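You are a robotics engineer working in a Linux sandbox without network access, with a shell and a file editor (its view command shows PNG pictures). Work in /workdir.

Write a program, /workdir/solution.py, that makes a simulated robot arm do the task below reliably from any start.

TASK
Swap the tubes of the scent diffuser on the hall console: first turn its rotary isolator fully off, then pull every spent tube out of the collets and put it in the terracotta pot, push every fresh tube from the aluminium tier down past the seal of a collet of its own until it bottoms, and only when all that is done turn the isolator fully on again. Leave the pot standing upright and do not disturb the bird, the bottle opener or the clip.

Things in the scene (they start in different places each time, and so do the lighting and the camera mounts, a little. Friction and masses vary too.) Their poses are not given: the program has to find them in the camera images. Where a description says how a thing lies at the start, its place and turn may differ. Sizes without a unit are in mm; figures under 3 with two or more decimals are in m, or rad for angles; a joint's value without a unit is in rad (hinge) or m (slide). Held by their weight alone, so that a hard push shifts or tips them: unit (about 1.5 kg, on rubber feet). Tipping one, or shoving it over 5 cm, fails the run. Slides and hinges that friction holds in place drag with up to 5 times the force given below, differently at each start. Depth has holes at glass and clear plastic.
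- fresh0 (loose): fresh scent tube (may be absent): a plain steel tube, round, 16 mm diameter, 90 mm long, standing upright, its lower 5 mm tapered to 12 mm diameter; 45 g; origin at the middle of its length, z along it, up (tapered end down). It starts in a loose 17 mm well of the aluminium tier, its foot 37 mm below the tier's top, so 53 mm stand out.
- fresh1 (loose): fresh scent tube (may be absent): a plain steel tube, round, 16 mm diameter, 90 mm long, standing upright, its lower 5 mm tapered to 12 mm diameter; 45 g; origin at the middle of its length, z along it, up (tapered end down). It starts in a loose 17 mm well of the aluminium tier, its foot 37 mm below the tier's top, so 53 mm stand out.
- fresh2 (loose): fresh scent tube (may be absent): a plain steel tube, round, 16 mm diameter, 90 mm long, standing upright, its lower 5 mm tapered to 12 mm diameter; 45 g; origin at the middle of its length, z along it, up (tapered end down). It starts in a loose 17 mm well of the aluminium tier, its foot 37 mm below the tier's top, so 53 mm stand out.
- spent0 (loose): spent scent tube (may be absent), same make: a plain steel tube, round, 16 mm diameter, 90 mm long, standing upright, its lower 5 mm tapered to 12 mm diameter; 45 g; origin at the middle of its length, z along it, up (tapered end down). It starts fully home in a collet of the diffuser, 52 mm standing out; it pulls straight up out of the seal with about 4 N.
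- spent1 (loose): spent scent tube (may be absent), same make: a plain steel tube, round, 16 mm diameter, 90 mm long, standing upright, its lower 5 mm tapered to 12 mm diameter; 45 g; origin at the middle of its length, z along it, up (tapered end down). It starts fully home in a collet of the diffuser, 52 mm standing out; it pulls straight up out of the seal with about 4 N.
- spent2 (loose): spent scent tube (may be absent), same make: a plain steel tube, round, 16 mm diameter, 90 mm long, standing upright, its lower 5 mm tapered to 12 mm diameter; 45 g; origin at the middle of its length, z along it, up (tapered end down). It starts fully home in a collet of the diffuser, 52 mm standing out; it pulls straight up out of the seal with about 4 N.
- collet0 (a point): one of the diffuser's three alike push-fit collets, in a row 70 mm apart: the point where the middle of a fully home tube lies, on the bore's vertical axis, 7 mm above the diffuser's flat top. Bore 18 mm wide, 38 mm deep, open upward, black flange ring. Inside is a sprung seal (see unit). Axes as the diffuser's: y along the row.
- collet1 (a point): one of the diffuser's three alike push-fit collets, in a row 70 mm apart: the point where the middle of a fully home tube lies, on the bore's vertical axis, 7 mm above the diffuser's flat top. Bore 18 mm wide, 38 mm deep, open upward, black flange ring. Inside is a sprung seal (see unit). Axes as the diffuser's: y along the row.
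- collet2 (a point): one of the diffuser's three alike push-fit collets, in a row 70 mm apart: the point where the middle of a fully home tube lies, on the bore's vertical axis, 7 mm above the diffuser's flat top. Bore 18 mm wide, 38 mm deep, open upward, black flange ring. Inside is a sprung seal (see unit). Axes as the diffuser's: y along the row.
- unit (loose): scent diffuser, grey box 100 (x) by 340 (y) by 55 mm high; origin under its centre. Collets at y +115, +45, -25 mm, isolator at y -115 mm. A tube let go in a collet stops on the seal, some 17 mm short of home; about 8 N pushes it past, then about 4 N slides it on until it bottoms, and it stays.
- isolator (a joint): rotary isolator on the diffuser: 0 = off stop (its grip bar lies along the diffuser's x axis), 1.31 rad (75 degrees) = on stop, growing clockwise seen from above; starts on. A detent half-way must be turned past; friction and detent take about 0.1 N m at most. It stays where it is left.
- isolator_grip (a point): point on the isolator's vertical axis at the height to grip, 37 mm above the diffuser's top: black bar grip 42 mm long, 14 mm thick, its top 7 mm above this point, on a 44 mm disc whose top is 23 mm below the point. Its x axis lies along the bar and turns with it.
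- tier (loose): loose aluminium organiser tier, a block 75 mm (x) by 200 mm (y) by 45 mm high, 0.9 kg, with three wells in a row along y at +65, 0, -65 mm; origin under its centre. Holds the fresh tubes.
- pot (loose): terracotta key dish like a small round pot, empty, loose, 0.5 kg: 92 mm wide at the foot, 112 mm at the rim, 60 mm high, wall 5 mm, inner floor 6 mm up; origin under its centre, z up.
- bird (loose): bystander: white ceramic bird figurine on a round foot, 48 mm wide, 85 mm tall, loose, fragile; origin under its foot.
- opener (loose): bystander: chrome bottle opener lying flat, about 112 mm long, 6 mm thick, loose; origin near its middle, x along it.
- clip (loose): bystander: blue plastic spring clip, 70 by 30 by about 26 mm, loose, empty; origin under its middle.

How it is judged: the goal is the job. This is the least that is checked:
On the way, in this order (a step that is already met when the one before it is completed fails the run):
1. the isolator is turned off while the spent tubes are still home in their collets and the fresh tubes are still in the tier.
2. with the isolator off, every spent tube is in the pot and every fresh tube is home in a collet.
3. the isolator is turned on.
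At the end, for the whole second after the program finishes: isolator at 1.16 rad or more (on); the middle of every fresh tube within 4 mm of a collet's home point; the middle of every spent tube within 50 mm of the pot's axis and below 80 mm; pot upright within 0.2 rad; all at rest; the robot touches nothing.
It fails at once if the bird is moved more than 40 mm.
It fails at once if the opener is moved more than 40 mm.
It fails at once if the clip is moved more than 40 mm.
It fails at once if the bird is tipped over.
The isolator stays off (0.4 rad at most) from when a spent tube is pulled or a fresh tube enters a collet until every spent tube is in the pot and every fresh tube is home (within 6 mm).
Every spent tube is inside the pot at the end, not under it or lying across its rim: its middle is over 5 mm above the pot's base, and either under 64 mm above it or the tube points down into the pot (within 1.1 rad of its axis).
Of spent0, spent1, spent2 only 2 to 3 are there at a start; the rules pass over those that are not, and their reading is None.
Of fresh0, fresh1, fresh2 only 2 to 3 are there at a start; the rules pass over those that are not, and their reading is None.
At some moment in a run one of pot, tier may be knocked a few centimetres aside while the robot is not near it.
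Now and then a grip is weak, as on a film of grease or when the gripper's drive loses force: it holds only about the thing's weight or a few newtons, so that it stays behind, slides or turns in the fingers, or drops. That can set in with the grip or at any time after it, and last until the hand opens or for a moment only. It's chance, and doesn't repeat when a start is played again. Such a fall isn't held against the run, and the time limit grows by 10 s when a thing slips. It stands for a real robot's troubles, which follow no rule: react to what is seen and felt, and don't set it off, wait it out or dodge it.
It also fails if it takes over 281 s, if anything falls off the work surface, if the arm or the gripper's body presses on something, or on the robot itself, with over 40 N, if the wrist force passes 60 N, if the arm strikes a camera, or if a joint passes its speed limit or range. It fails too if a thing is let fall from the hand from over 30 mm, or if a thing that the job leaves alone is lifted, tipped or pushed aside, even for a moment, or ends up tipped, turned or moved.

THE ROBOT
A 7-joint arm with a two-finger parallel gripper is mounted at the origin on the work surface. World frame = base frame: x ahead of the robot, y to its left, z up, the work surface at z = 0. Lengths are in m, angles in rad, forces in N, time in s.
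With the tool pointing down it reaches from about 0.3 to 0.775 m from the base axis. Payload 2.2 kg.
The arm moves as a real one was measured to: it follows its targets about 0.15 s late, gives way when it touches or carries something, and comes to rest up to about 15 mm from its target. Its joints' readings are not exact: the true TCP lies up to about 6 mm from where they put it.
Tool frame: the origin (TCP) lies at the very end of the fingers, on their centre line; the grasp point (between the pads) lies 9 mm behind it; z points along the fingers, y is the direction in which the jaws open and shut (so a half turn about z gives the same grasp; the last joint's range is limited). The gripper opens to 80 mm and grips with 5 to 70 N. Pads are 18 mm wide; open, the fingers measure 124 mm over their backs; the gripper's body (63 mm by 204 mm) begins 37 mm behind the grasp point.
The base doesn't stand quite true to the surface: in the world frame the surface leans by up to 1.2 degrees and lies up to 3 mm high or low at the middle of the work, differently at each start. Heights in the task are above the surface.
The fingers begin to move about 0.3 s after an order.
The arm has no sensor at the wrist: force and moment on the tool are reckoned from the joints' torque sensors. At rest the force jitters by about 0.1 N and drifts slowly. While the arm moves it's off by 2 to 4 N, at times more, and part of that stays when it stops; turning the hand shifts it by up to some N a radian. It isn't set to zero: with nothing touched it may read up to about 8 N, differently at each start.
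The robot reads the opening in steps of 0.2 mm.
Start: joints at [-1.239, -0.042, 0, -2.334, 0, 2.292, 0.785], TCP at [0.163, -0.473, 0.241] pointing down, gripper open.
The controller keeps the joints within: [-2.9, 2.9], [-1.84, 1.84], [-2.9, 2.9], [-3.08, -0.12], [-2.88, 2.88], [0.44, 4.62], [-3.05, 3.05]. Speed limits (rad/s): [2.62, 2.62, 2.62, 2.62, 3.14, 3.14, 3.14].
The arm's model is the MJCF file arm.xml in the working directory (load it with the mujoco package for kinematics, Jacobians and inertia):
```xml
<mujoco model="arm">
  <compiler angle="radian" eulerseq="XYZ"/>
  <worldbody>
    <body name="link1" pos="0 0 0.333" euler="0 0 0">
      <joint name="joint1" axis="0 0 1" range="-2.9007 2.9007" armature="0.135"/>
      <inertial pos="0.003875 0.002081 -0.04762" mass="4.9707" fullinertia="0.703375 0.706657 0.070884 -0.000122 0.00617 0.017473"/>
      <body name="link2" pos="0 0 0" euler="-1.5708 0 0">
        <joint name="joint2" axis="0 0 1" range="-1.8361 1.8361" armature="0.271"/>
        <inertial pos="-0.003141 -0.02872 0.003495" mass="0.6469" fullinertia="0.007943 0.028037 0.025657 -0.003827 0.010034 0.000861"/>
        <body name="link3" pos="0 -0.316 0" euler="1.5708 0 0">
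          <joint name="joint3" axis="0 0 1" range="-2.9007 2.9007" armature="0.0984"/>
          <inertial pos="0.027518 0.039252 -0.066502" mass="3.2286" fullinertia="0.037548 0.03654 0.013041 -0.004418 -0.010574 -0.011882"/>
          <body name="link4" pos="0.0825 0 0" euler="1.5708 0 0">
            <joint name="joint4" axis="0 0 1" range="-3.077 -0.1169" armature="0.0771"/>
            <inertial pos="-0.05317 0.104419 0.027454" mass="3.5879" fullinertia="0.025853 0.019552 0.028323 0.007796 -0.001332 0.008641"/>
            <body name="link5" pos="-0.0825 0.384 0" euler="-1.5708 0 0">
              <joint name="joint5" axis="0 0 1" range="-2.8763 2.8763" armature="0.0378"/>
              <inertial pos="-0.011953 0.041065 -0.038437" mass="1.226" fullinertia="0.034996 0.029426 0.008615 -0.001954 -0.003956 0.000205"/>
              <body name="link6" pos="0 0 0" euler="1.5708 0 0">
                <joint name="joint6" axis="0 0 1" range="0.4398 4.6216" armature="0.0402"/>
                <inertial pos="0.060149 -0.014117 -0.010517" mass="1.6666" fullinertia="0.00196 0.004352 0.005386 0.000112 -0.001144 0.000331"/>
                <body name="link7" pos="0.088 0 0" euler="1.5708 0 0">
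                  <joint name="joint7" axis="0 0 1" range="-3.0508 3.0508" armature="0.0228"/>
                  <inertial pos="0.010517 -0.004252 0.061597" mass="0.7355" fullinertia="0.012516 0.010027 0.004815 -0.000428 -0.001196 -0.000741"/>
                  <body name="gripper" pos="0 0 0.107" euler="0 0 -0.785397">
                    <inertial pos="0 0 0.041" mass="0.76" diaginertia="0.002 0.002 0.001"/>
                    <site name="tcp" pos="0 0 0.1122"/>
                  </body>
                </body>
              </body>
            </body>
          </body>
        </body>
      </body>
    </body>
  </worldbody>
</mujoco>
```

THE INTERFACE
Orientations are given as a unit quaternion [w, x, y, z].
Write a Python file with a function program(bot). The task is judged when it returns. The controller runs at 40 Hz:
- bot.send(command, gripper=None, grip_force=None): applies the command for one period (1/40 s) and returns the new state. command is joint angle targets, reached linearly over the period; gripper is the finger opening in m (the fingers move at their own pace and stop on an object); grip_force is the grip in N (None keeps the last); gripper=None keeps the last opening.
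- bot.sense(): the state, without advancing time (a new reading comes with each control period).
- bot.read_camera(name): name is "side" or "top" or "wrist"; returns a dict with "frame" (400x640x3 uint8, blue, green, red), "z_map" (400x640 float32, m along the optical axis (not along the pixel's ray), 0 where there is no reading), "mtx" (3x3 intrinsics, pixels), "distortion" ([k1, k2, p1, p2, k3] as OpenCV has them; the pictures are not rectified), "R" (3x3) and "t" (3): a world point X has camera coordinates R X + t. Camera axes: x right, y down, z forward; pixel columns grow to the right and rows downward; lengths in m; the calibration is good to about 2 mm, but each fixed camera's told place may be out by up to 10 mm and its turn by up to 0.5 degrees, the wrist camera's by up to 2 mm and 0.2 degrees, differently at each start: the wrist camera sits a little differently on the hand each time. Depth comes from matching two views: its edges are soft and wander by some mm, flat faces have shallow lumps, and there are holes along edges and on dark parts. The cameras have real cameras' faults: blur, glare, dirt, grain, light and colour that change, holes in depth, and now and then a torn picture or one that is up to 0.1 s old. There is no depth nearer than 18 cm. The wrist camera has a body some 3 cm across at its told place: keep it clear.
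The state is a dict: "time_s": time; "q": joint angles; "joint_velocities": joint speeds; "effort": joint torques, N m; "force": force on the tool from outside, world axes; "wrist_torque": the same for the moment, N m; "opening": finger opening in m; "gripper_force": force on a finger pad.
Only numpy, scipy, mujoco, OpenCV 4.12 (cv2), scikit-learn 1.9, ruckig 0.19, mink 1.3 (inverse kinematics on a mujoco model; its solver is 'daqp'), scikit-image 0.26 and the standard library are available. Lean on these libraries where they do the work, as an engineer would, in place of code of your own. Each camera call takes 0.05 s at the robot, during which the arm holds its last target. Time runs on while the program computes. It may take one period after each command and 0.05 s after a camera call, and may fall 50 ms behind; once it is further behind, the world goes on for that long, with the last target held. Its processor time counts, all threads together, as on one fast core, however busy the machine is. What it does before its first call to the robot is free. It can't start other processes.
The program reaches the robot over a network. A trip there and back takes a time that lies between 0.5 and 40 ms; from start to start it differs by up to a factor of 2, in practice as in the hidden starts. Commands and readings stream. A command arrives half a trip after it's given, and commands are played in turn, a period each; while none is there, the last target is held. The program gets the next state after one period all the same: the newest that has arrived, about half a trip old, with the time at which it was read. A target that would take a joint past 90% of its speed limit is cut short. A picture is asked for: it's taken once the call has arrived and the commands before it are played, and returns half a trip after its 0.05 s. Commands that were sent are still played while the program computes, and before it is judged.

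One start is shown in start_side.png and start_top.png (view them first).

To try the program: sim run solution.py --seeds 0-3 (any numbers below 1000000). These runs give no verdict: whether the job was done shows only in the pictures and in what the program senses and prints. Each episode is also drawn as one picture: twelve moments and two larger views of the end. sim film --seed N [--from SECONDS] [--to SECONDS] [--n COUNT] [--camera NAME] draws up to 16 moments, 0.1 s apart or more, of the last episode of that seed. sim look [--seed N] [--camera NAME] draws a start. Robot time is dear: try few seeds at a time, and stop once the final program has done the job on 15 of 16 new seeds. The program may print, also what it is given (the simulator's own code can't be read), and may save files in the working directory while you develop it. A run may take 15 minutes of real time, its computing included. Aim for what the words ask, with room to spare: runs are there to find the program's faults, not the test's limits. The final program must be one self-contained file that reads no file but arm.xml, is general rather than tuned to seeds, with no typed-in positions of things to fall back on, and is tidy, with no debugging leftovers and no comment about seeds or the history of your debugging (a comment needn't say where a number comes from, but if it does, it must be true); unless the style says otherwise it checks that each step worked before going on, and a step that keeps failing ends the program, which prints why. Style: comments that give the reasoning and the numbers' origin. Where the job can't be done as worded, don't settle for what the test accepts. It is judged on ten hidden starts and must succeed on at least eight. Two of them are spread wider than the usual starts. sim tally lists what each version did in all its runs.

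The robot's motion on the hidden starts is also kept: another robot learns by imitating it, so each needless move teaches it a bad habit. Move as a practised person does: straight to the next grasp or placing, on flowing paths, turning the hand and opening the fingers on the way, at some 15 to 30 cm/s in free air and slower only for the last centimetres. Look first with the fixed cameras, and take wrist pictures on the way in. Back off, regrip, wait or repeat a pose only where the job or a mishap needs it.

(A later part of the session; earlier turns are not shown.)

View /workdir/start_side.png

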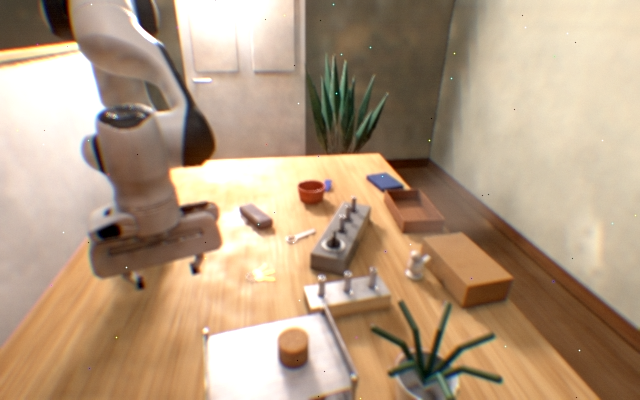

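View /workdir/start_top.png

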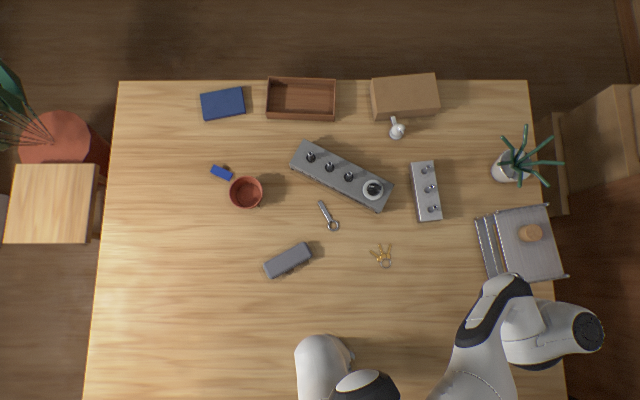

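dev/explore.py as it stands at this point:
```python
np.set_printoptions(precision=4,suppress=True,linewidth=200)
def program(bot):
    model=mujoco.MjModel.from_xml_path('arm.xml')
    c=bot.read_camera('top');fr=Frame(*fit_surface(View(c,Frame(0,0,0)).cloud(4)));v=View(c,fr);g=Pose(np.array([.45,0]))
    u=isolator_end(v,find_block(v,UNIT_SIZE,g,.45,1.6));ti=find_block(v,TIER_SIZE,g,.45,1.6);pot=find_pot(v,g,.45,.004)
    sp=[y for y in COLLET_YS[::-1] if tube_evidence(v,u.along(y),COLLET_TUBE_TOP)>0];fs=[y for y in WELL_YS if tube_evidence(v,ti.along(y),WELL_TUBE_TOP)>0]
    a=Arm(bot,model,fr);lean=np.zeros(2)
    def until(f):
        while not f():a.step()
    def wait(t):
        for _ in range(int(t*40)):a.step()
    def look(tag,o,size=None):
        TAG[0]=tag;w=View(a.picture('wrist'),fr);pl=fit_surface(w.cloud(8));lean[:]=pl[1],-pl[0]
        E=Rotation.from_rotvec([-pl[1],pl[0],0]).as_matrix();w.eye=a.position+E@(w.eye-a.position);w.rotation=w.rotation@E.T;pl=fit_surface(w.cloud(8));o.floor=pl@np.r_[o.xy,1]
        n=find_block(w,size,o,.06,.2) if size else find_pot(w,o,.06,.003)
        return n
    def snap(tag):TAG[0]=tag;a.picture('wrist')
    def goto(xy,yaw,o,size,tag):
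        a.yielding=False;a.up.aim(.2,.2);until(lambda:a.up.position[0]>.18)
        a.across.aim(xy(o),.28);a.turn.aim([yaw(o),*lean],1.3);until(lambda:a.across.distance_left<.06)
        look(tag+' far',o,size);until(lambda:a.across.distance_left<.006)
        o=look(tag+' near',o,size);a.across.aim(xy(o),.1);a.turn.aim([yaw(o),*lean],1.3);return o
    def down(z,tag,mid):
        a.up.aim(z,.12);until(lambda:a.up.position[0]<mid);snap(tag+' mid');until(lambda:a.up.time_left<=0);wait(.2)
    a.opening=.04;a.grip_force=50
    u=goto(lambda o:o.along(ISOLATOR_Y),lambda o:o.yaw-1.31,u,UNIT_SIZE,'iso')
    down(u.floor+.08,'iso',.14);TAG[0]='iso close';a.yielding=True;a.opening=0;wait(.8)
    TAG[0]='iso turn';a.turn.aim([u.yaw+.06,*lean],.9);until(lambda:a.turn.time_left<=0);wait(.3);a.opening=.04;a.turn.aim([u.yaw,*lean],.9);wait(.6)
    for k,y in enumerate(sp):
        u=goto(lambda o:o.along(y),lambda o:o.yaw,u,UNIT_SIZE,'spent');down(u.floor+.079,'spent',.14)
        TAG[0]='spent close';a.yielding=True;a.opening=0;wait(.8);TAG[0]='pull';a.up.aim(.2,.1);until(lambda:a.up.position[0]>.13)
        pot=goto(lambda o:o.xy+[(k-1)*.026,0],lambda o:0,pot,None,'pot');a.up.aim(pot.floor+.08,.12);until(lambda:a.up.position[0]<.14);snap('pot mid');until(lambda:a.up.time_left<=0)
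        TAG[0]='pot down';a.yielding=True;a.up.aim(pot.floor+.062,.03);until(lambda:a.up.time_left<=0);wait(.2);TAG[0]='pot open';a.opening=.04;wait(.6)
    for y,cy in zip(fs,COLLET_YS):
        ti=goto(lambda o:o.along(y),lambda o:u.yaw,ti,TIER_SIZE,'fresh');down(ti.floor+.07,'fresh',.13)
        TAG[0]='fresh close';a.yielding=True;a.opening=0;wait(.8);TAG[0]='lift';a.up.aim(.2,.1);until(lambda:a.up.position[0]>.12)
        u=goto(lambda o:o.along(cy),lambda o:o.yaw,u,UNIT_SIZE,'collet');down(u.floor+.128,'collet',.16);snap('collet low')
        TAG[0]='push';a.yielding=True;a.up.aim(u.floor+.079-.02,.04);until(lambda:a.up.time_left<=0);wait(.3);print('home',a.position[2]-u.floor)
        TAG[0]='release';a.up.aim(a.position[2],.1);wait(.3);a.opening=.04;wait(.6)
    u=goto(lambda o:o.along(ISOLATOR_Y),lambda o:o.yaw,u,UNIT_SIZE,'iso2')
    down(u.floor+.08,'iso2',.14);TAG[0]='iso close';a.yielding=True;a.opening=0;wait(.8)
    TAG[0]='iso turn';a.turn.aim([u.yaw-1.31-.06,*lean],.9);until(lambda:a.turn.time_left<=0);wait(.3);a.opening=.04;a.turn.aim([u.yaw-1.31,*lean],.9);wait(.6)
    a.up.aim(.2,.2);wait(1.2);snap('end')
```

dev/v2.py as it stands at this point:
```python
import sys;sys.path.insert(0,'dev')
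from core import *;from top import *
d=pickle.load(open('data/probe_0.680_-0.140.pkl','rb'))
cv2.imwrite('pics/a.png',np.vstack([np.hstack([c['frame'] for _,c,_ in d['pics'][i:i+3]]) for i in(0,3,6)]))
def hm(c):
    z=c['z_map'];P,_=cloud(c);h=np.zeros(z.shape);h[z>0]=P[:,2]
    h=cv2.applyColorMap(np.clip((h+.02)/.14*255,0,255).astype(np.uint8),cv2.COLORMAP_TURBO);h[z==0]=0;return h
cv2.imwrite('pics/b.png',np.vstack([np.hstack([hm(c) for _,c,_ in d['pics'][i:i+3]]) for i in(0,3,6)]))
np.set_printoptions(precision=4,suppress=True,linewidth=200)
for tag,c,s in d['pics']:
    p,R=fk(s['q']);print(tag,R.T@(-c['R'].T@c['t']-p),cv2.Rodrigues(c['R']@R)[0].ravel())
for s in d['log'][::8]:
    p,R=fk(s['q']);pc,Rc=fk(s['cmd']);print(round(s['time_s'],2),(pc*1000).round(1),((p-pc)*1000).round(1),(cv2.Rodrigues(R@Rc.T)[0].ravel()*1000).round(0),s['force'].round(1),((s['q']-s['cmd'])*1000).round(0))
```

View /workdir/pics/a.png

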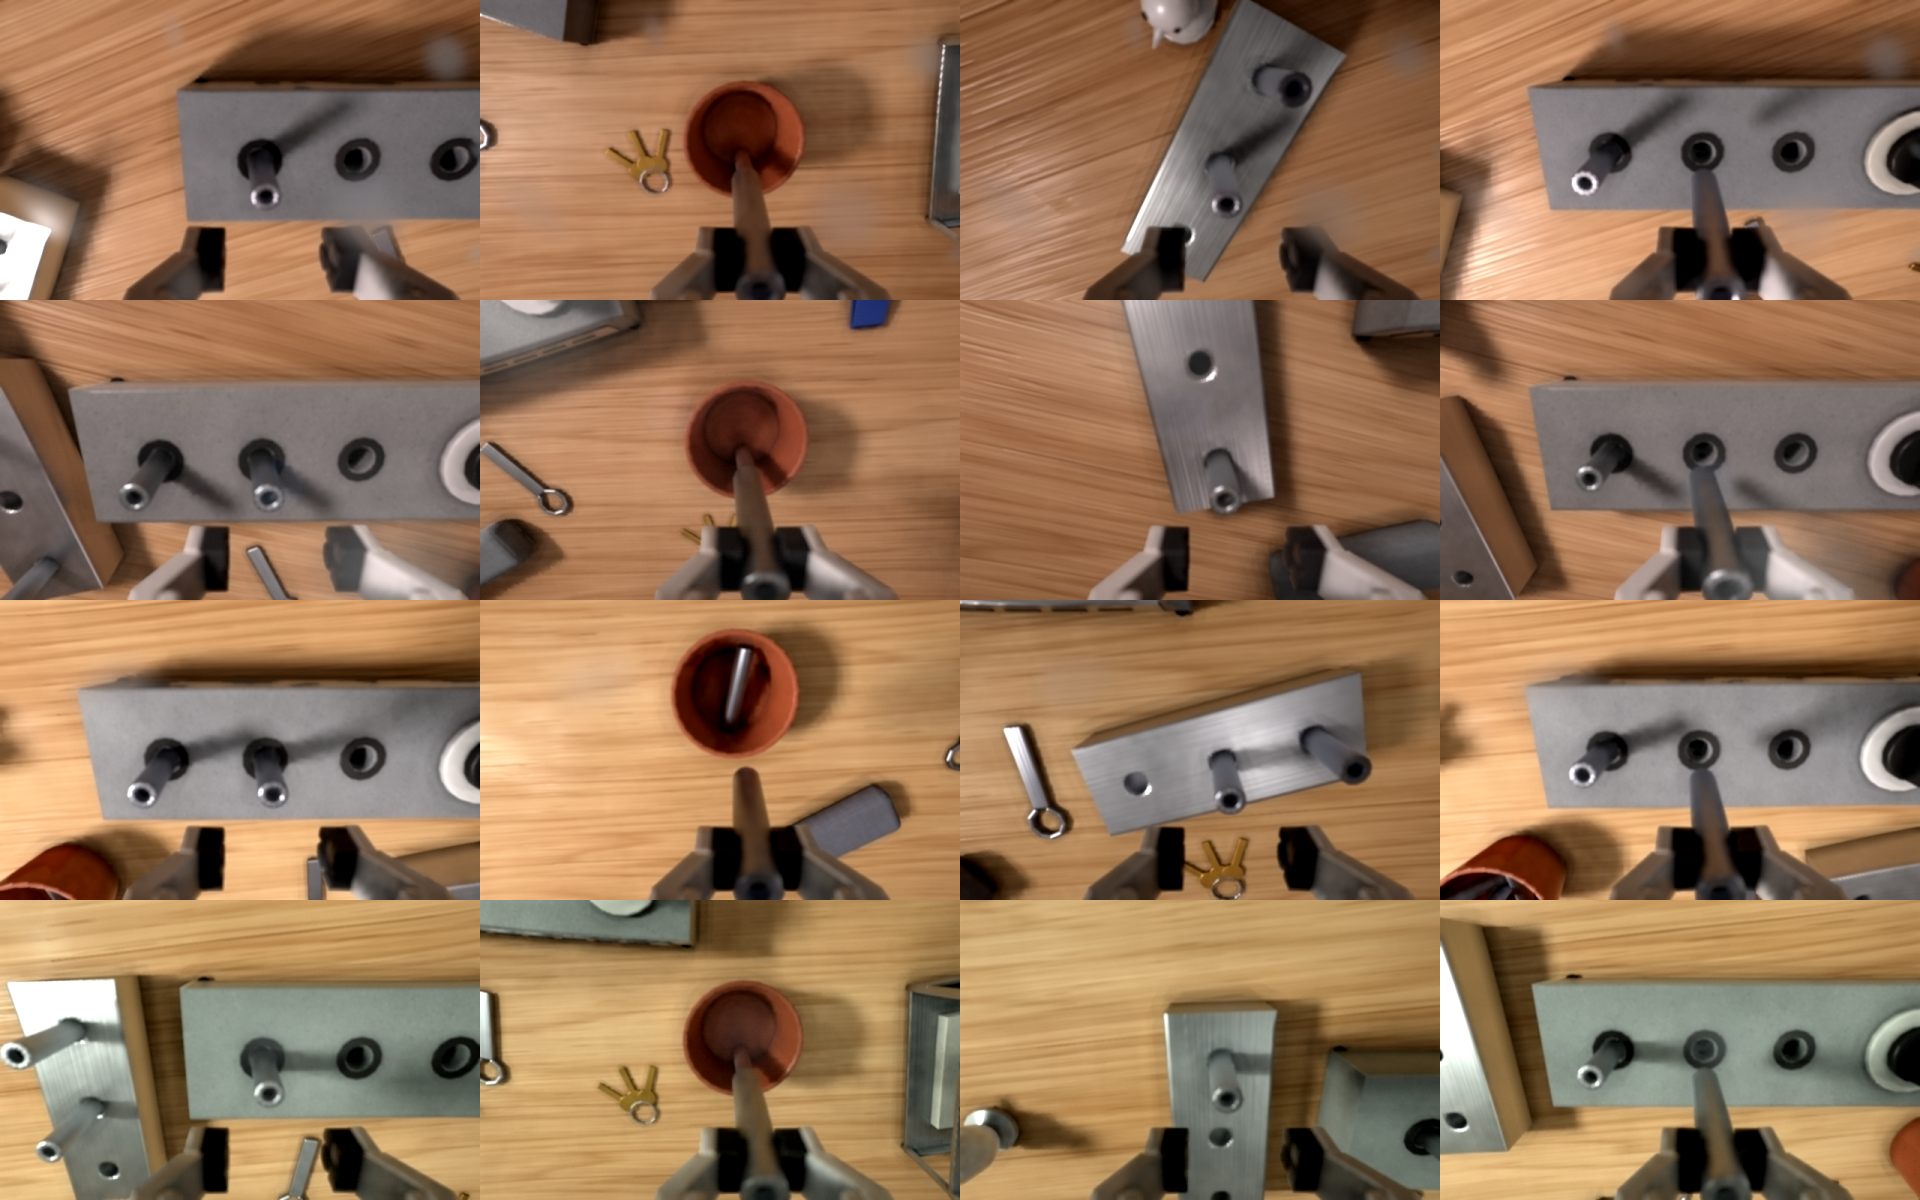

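```bash
cd /workdir; python - <<'E'
exec(open('dev/lib.py').read())
for d in('r604_1220','r1593_956','r2215_6754','r3106_2561'):
    L,P=load('data/'+d);t=np.array([s['time_s'] for s in L['log']]);dt=np.diff(t);pi={p['i'] for p in P}
    print(d,[(L['log'][i]['tag'][-4:],round(dt[i]*1000),'' if i+1 in pi else '!') for i in np.nonzero(abs(dt-.025)>.004)[0]][:30])
L,P=load('data/r2215_6754');S=segs(L)
g=lambda n,k=0:[s for s in S if s[0]==n][k]
show(L,g('push')[1],g('release')[1],3)
L,P=load('data/r604_1220');S=segs(L);show(L,9.2,10.35,1)
ims=[];zs=[]
for d in('r604_1220','r1593_956','r2215_6754','r3106_2561'):
    L,P=load('data/'+d)
    for t,k in(('collet far',0),('collet near',0),('collet low',0),('collet near',1),('collet low',1)):
        p=[p for p in P if p['tag']==t][k];f=p['frame'].copy();m=(p['z_map']==0).astype(np.uint8);m=cv2.morphologyEx(m,cv2.MORPH_OPEN,np.ones((3,3)));f[cv2.morphologyEx(m,cv2.MORPH_GRADIENT,np.ones((2,2)))>0]=(0,255,0);ims.append(f[160:400,250:460])
sheet(ims,5,'pics/a.png',1.6)
E
```

View /workdir/pics/a.png

```text
r604_1220 [(' far', 100, ''), ('near', 108, ''), (' mid', 108, ''), (' far', 108, ''), ('near', 108, ''), (' mid', 200, ''), (' far', 108, ''), ('near', 100, ''), (' mid', 108, ''), (' far', 258, ''), ('near', 100, ''), (' mid', 108, ''), (' far', 108, ''), ('near', 108, ''), (' mid', 108, ''), (' far', 108, ''), ('near', 108, ''), (' mid', 100, ''), (' far', 108, ''), ('near', 108, ''), (' mid', 108, ''), (' low', 108, ''), (' far', 108, ''), ('near', 108, ''), (' mid', 100, ''), (' far', 108, ''), ('near', 108, ''), (' mid', 100, ''), (' low', 108, ''), (' far', 108, '')]
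r1593_956 [(' far', 100, ''), ('near', 92, ''), (' mid', 92, ''), (' far', 100, ''), ('near', 92, ''), (' mid', 100, ''), (' far', 92, ''), ('near', 92, ''), (' mid', 100, ''), (' far', 92, ''), ('near', 92, ''), (' mid', 100, ''), (' far', 92, ''), ('near', 100, ''), (' mid', 92, ''), (' far', 92, ''), ('near', 100, ''), (' mid', 92, ''), (' far', 92, ''), ('near', 100, ''), (' mid', 92, ''), (' far', 92, ''), ('near', 100, ''), (' mid', 92, ''), (' far', 100, ''), ('near', 92, ''), (' mid', 92, ''), (' low', 100, ''), (' far', 92, ''), ('near', 92, '')]
r2215_6754 [(' far', 100, ''), ('near', 100, ''), (' mid', 100, ''), (' far', 100, ''), ('near', 100, ''), (' mid', 100, ''), (' far', 100, ''), ('near', 100, ''), (' mid', 100, ''), (' far', 100, ''), ('near', 100, ''), (' mid', 100, ''), (' far', 100, ''), ('near', 100, ''), (' mid', 100, ''), (' far', 100, ''), ('near', 100, ''), (' mid', 100, ''), (' far', 100, ''), ('near', 100, ''), (' mid', 100, ''), (' far', 100, ''), ('near', 100, ''), (' mid', 100, ''), (' far', 100, ''), ('near', 100, ''), (' mid', 100, ''), (' low', 100, ''), (' far', 100, ''), ('near', 100, '')]
r3106_2561 [(' far', 108, ''), ('near', 108, ''), (' mid', 108, ''), (' far', 108, ''), ('near', 108, ''), (' mid', 108, ''), (' far', 108, ''), ('near', 108, ''), (' mid', 108, ''), (' far', 108, ''), ('near', 108, ''), (' mid', 158, ''), (' far', 108, ''), ('near', 108, ''), (' mid', 108, ''), (' far', 108, ''), ('near', 108, ''), (' mid', 108, ''), (' far', 108, ''), ('near', 108, ''), (' mid', 108, ''), (' low', 108, ''), (' far', 100, ''), ('near', 108, ''), (' mid', 108, ''), (' far', 108, ''), ('near', 108, ''), (' mid', 108, ''), (' low', 108, ''), (' far', 100, '')]
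44.83 push         [631.4  91.9 129.8] [-0.2 -0.1 -0.2] [2.6 4.  4.1] Mz -0.22 yaw -0.044 -0.044 op 15.0 50
44.91 push         [631.4  91.9 129.8] [-0.2 -0.1 -0.2] [1.8 4.2 4.3] Mz -0.31 yaw -0.044 -0.044 op 15.0 50
44.98 push         [631.3  91.9 129.6] [-0.1 -0.  -0.5] [2.3 4.1 4.2] Mz -0.24 yaw -0.044 -0.044 op 15.0 50
45.06 push         [630.8  91.8 127.4] [ 0.3  0.  -0.6] [3.  6.6 3. ] Mz -0.49 yaw -0.044 -0.044 op 15.0 50
45.13 push         [630.7  91.7 123.6] [0.4 0.1 0.2] [3.7 5.  4.2] Mz -0.18 yaw -0.044 -0.044 op 15.0 50
45.21 push         [631.7  91.8 121.8] [-0.5  0.  -0.9] [-0.5  4.6 10. ] Mz -0.56 yaw -0.044 -0.044 op 15.0 50
45.28 push         [631.7  91.8 121.8] [-0.6  0.  -4. ] [-0.2  4.3 11. ] Mz -0.53 yaw -0.044 -0.044 op 15.0 50
45.36 push         [631.7  91.8 121.6] [-0.6  0.  -6.8] [-0.2  4.4 13.8] Mz -0.52 yaw -0.044 -0.044 op 15.0 50
45.43 push         [632.   91.8 121.5] [-0.8  0.  -9.7] [ 0.6  3.4 17. ] Mz -0.29 yaw -0.044 -0.044 op 15.0 50
45.51 push         [632.2  91.8 121.3] [ -1.   -0.  -12.5] [ 1.2  1.8 20.5] Mz -0.06 yaw -0.044 -0.044 op 15.0 50
45.58 push         [632.5  91.9 121.2] [ -1.3  -0.1 -15.4] [-0.5  2.3 21.5] Mz -0.33 yaw -0.044 -0.044 op 15.0 50
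45.66 push         [632.7  91.9 121. ] [ -1.6  -0.1 -18.2] [-1.5  2.  22.5] Mz -0.40 yaw -0.044 -0.044 op 15.0 50
45.73 push         [633.1  91.8 120.8] [ -1.9  -0.  -21. ] [-1.2  2.  25.3] Mz -0.37 yaw -0.044 -0.044 op 15.0 50
45.81 push         [633.4  91.8 120.7] [ -2.2   0.  -23.9] [-1.   2.9 29.5] Mz -0.39 yaw -0.044 -0.044 op 15.0 50
45.88 push         [633.7  91.8 120.5] [ -2.5   0.1 -26.7] [-2.3  2.1 30.9] Mz -0.43 yaw -0.044 -0.044 op 15.0 50
45.96 push         [634.   91.7 120.3] [ -2.9   0.1 -29.5] [-3.   1.4 33.7] Mz -0.43 yaw -0.044 -0.044 op 15.0 50
46.03 push         [634.4  91.7 120.2] [ -3.2   0.1 -32.4] [-3.7  2.1 37.3] Mz -0.63 yaw -0.044 -0.044 op 15.0 50
46.11 push         [634.8  91.6 119.9] [ -3.6   0.2 -35.1] [-2.1  1.8 38. ] Mz -0.56 yaw -0.045 -0.044 op 15.0 50
46.18 push         [635.8  91.6 119.4] [ -4.7   0.2 -37.6] [ 1.2  0.9 42.1] Mz -0.19 yaw -0.045 -0.044 op 15.0 50
46.26 push         [637.2  91.3 118.9] [ -6.1   0.5 -40.1] [ 0.6 -0.5 42.9] Mz -0.24 yaw -0.045 -0.044 op 15.0 50
46.33 push         [638.8  91.  118.2] [ -7.7   0.8 -42.4] [ 1.3  0.  44.5] Mz -0.39 yaw -0.046 -0.044 op 15.0 50
46.41 push         [640.7  90.5 117.1] [ -9.6   1.3 -44.3] [ 7.8  1.5 18. ] Mz -0.39 yaw -0.047 -0.044 op 15.0 50
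46.48 push         [638.7  88.8 108.6] [ -7.5   3.  -38.8] [ 6.1  1.1 14.8] Mz -0.35 yaw -0.048 -0.044 op 15.0 50
46.56 push         [637.4  88.4  89.1] [ -6.3   3.4 -22.3] [ 4.6  1.8 13.3] Mz -0.44 yaw -0.048 -0.044 op 15.0 50
46.63 push         [638.9  88.1  80.3] [ -7.8   3.7 -16.5] [-6.2 -1.1 28.8] Mz -0.33 yaw -0.048 -0.044 op 15.0 50
46.71 push         [638.7  87.9  80.5] [ -7.5   3.9 -19.3] [-3.8 -0.3 26.6] Mz -0.30 yaw -0.048 -0.044 op 15.0 50
46.78 push         [638.5  87.9  80.6] [ -7.4   3.9 -20. ] [-2.2  0.6 26. ] Mz -0.34 yaw -0.048 -0.044 op 15.0 50
46.86 push         [638.4  87.9  80.6] [ -7.3   3.9 -20. ] [-1.7  0.9 25.7] Mz -0.36 yaw -0.048 -0.044 op 15.0 50
46.93 push         [638.4  87.9  80.6] [ -7.3   3.9 -20. ] [-1.7  0.7 25.7] Mz -0.34 yaw -0.048 -0.044 op 15.0 50
47.01 push         [638.5  87.9  80.6] [ -7.3   3.9 -20. ] [-1.6  0.6 25.7] Mz -0.34 yaw -0.048 -0.044 op 15.0 50
9.21 spent near   [539.2 -41.2 200.8] [-0.6  2.1 -0.8] [ 3.1 -1.1  3.5] Mz -0.12 yaw -0.298 -0.296 op 40.0 0
9.23 spent near   [539.5 -40.5 200.6] [-0.7  2.  -0.6] [ 4.6 -1.4  3.1] Mz -0.22 yaw -0.298 -0.296 op 40.0 0
9.26 spent near   [539.7 -40.  200.5] [-0.8  1.6 -0.5] [3.2 0.2 2.8] Mz -0.20 yaw -0.298 -0.297 op 40.0 0
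9.28 spent near   [539.7 -39.6 200.2] [-0.7  1.3 -0.4] [3.4 1.2 4.5] Mz -0.27 yaw -0.298 -0.297 op 40.0 0
9.31 spent near   [539.5 -39.3 199.8] [-0.5  1.1 -0.3] [ 3.8 -1.   4.3] Mz -0.23 yaw -0.297 -0.297 op 40.0 0
9.33 spent near   [539.2 -39.1 199.2] [ 0.   0.8 -0.2] [ 2.5 -1.   4. ] Mz -0.15 yaw -0.297 -0.297 op 40.0 0
9.36 spent near   [538.8 -38.7 198.1] [ 0.6  0.5 -0. ] [ 5.4 -1.   6.8] Mz -0.34 yaw -0.297 -0.297 op 40.0 0
9.38 spent near   [538.4 -38.1 196.5] [1.3 0.2 0.1] [ 5.1 -0.3  6.1] Mz -0.36 yaw -0.297 -0.297 op 40.0 0
9.41 spent near   [538.  -37.4 194.5] [ 1.9 -0.3  0.3] [3.5 0.4 4.9] Mz -0.26 yaw -0.297 -0.297 op 40.0 0
9.43 spent near   [537.6 -36.5 191.9] [ 2.4 -0.7  0.5] [ 1.7 -0.2  4.8] Mz -0.11 yaw -0.296 -0.297 op 40.0 0
9.46 spent near   [537.3 -35.6 189. ] [ 2.9 -1.   0.8] [ 4.2 -0.1  4.1] Mz -0.30 yaw -0.296 -0.297 op 40.0 0
9.48 spent near   [537.2 -34.8 185.9] [ 3.2 -1.4  1.1] [3.4 1.4 3.9] Mz -0.29 yaw -0.296 -0.297 op 40.0 0
9.51 spent near   [537.3 -34.2 182.6] [ 3.3 -1.6  1.4] [4.8 1.1 2.4] Mz -0.37 yaw -0.296 -0.297 op 40.0 0
9.53 spent near   [537.5 -33.7 179.4] [ 3.3 -1.9  1.6] [5.2 1.  2. ] Mz -0.37 yaw -0.296 -0.297 op 40.0 0
9.56 spent near   [537.8 -33.6 176.3] [ 3.1 -1.9  1.7] [4.8 1.3 3.1] Mz -0.39 yaw -0.296 -0.297 op 40.0 0
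9.58 spent near   [538.1 -33.6 173.3] [ 2.8 -1.8  1.7] [ 5.8 -0.   5.1] Mz -0.39 yaw -0.296 -0.297 op 40.0 0
9.61 spent near   [538.4 -33.9 170.5] [ 2.5 -1.5  1.5] [ 4.6 -1.2  3.2] Mz -0.27 yaw -0.296 -0.297 op 40.0 0
9.63 spent near   [538.7 -34.3 167.8] [ 2.2 -1.1  1.2] [ 3.  -0.2  5.4] Mz -0.19 yaw -0.297 -0.297 op 40.0 0
9.66 spent near   [538.9 -34.8 165.1] [ 2.  -0.7  0.9] [4.5 0.4 5. ] Mz -0.36 yaw -0.298 -0.297 op 40.0 0
9.68 spent near   [539.2 -35.2 162.5] [ 1.7 -0.2  0.5] [ 5.3 -0.6  4.3] Mz -0.37 yaw -0.299 -0.297 op 40.0 0
9.71 spent near   [539.4 -35.7 159.9] [1.5 0.2 0.1] [ 5.2 -1.1  5.8] Mz -0.33 yaw -0.299 -0.297 op 40.0 0
9.73 spent near   [539.5 -36.  157.2] [ 1.4  0.5 -0.2] [ 5.8 -0.8  3.2] Mz -0.38 yaw -0.300 -0.297 op 40.0 0
9.76 spent near   [539.6 -36.3 154.5] [ 1.3  0.8 -0.5] [ 5.1 -0.7  5.3] Mz -0.34 yaw -0.300 -0.297 op 40.0 0
9.78 spent near   [539.7 -36.5 151.8] [ 1.2  1.  -0.8] [ 4.4 -0.8  6.9] Mz -0.28 yaw -0.301 -0.297 op 40.0 0
9.81 spent mid    [539.8 -36.5 149. ] [ 1.1  1.1 -1. ] [4.2 0.2 4.9] Mz -0.29 yaw -0.301 -0.297 op 40.0 0
10.01 spent mid    [539.8 -36.4 146.1] [ 1.1  1.  -5.6] [3.9 0.6 2.4] Mz -0.29 yaw -0.301 -0.297 op 40.0 0
10.03 spent mid    [539.9 -34.5 120.8] [ 1.  -1.  12.2] [ 2.7 -0.8  3.2] Mz -0.13 yaw -0.296 -0.297 op 40.0 0
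10.06 spent mid    [539.9 -34.3 118.3] [ 1.  -1.1 11.7] [3.3 0.2 3. ] Mz -0.24 yaw -0.295 -0.297 op 40.0 0
10.08 spent mid    [540.  -34.2 116.3] [ 0.9 -1.2 10.7] [ 2.6 -0.3  4.9] Mz -0.18 yaw -0.295 -0.297 op 40.0 0
10.11 spent mid    [540.  -34.2 114.8] [ 0.9 -1.2  9.2] [2.7 0.2 3.6] Mz -0.22 yaw -0.295 -0.297 op 40.0 0
10.13 spent mid    [540.1 -34.2 113.7] [ 0.8 -1.3  7.3] [ 3.2 -1.1  3.5] Mz -0.15 yaw -0.295 -0.297 op 40.0 0
10.16 spent mid    [540.2 -34.2 112.9] [ 0.6 -1.2  5.1] [ 4.  -1.   3.2] Mz -0.23 yaw -0.295 -0.297 op 40.0 0
10.18 spent mid    [540.4 -34.3 112.2] [ 0.5 -1.2  2.8] [4.  0.3 5.9] Mz -0.31 yaw -0.295 -0.297 op 40.0 0
10.21 spent mid    [540.5 -34.4 111.6] [ 0.4 -1.   0.4] [ 4.  -0.3  5. ] Mz -0.25 yaw -0.295 -0.297 op 40.0 0
10.23 spent mid    [540.7 -34.6 110.9] [ 0.2 -0.9 -1.9] [ 4.4 -0.3  4.6] Mz -0.30 yaw -0.295 -0.297 op 40.0 0
10.26 spent mid    [540.8 -34.8 109.9] [ 0.1 -0.7 -3.9] [ 6.4 -1.   7.3] Mz -0.40 yaw -0.296 -0.297 op 40.0 0
10.28 spent mid    [540.8 -35.  108.6] [ 0.1 -0.5 -5.6] [ 5.3 -1.8  7.3] Mz -0.28 yaw -0.296 -0.297 op 40.0 0
10.31 spent mid    [540.8 -35.1 106.9] [ 0.1 -0.3 -6.9] [ 5.5 -0.1  4.5] Mz -0.38 yaw -0.296 -0.297 op 40.0 0
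10.33 spent mid    [540.7 -35.3 104.8] [ 0.2 -0.2 -7.8] [ 3.8 -2.   4. ] Mz -0.16 yaw -0.296 -0.297 op 40.0 0
```

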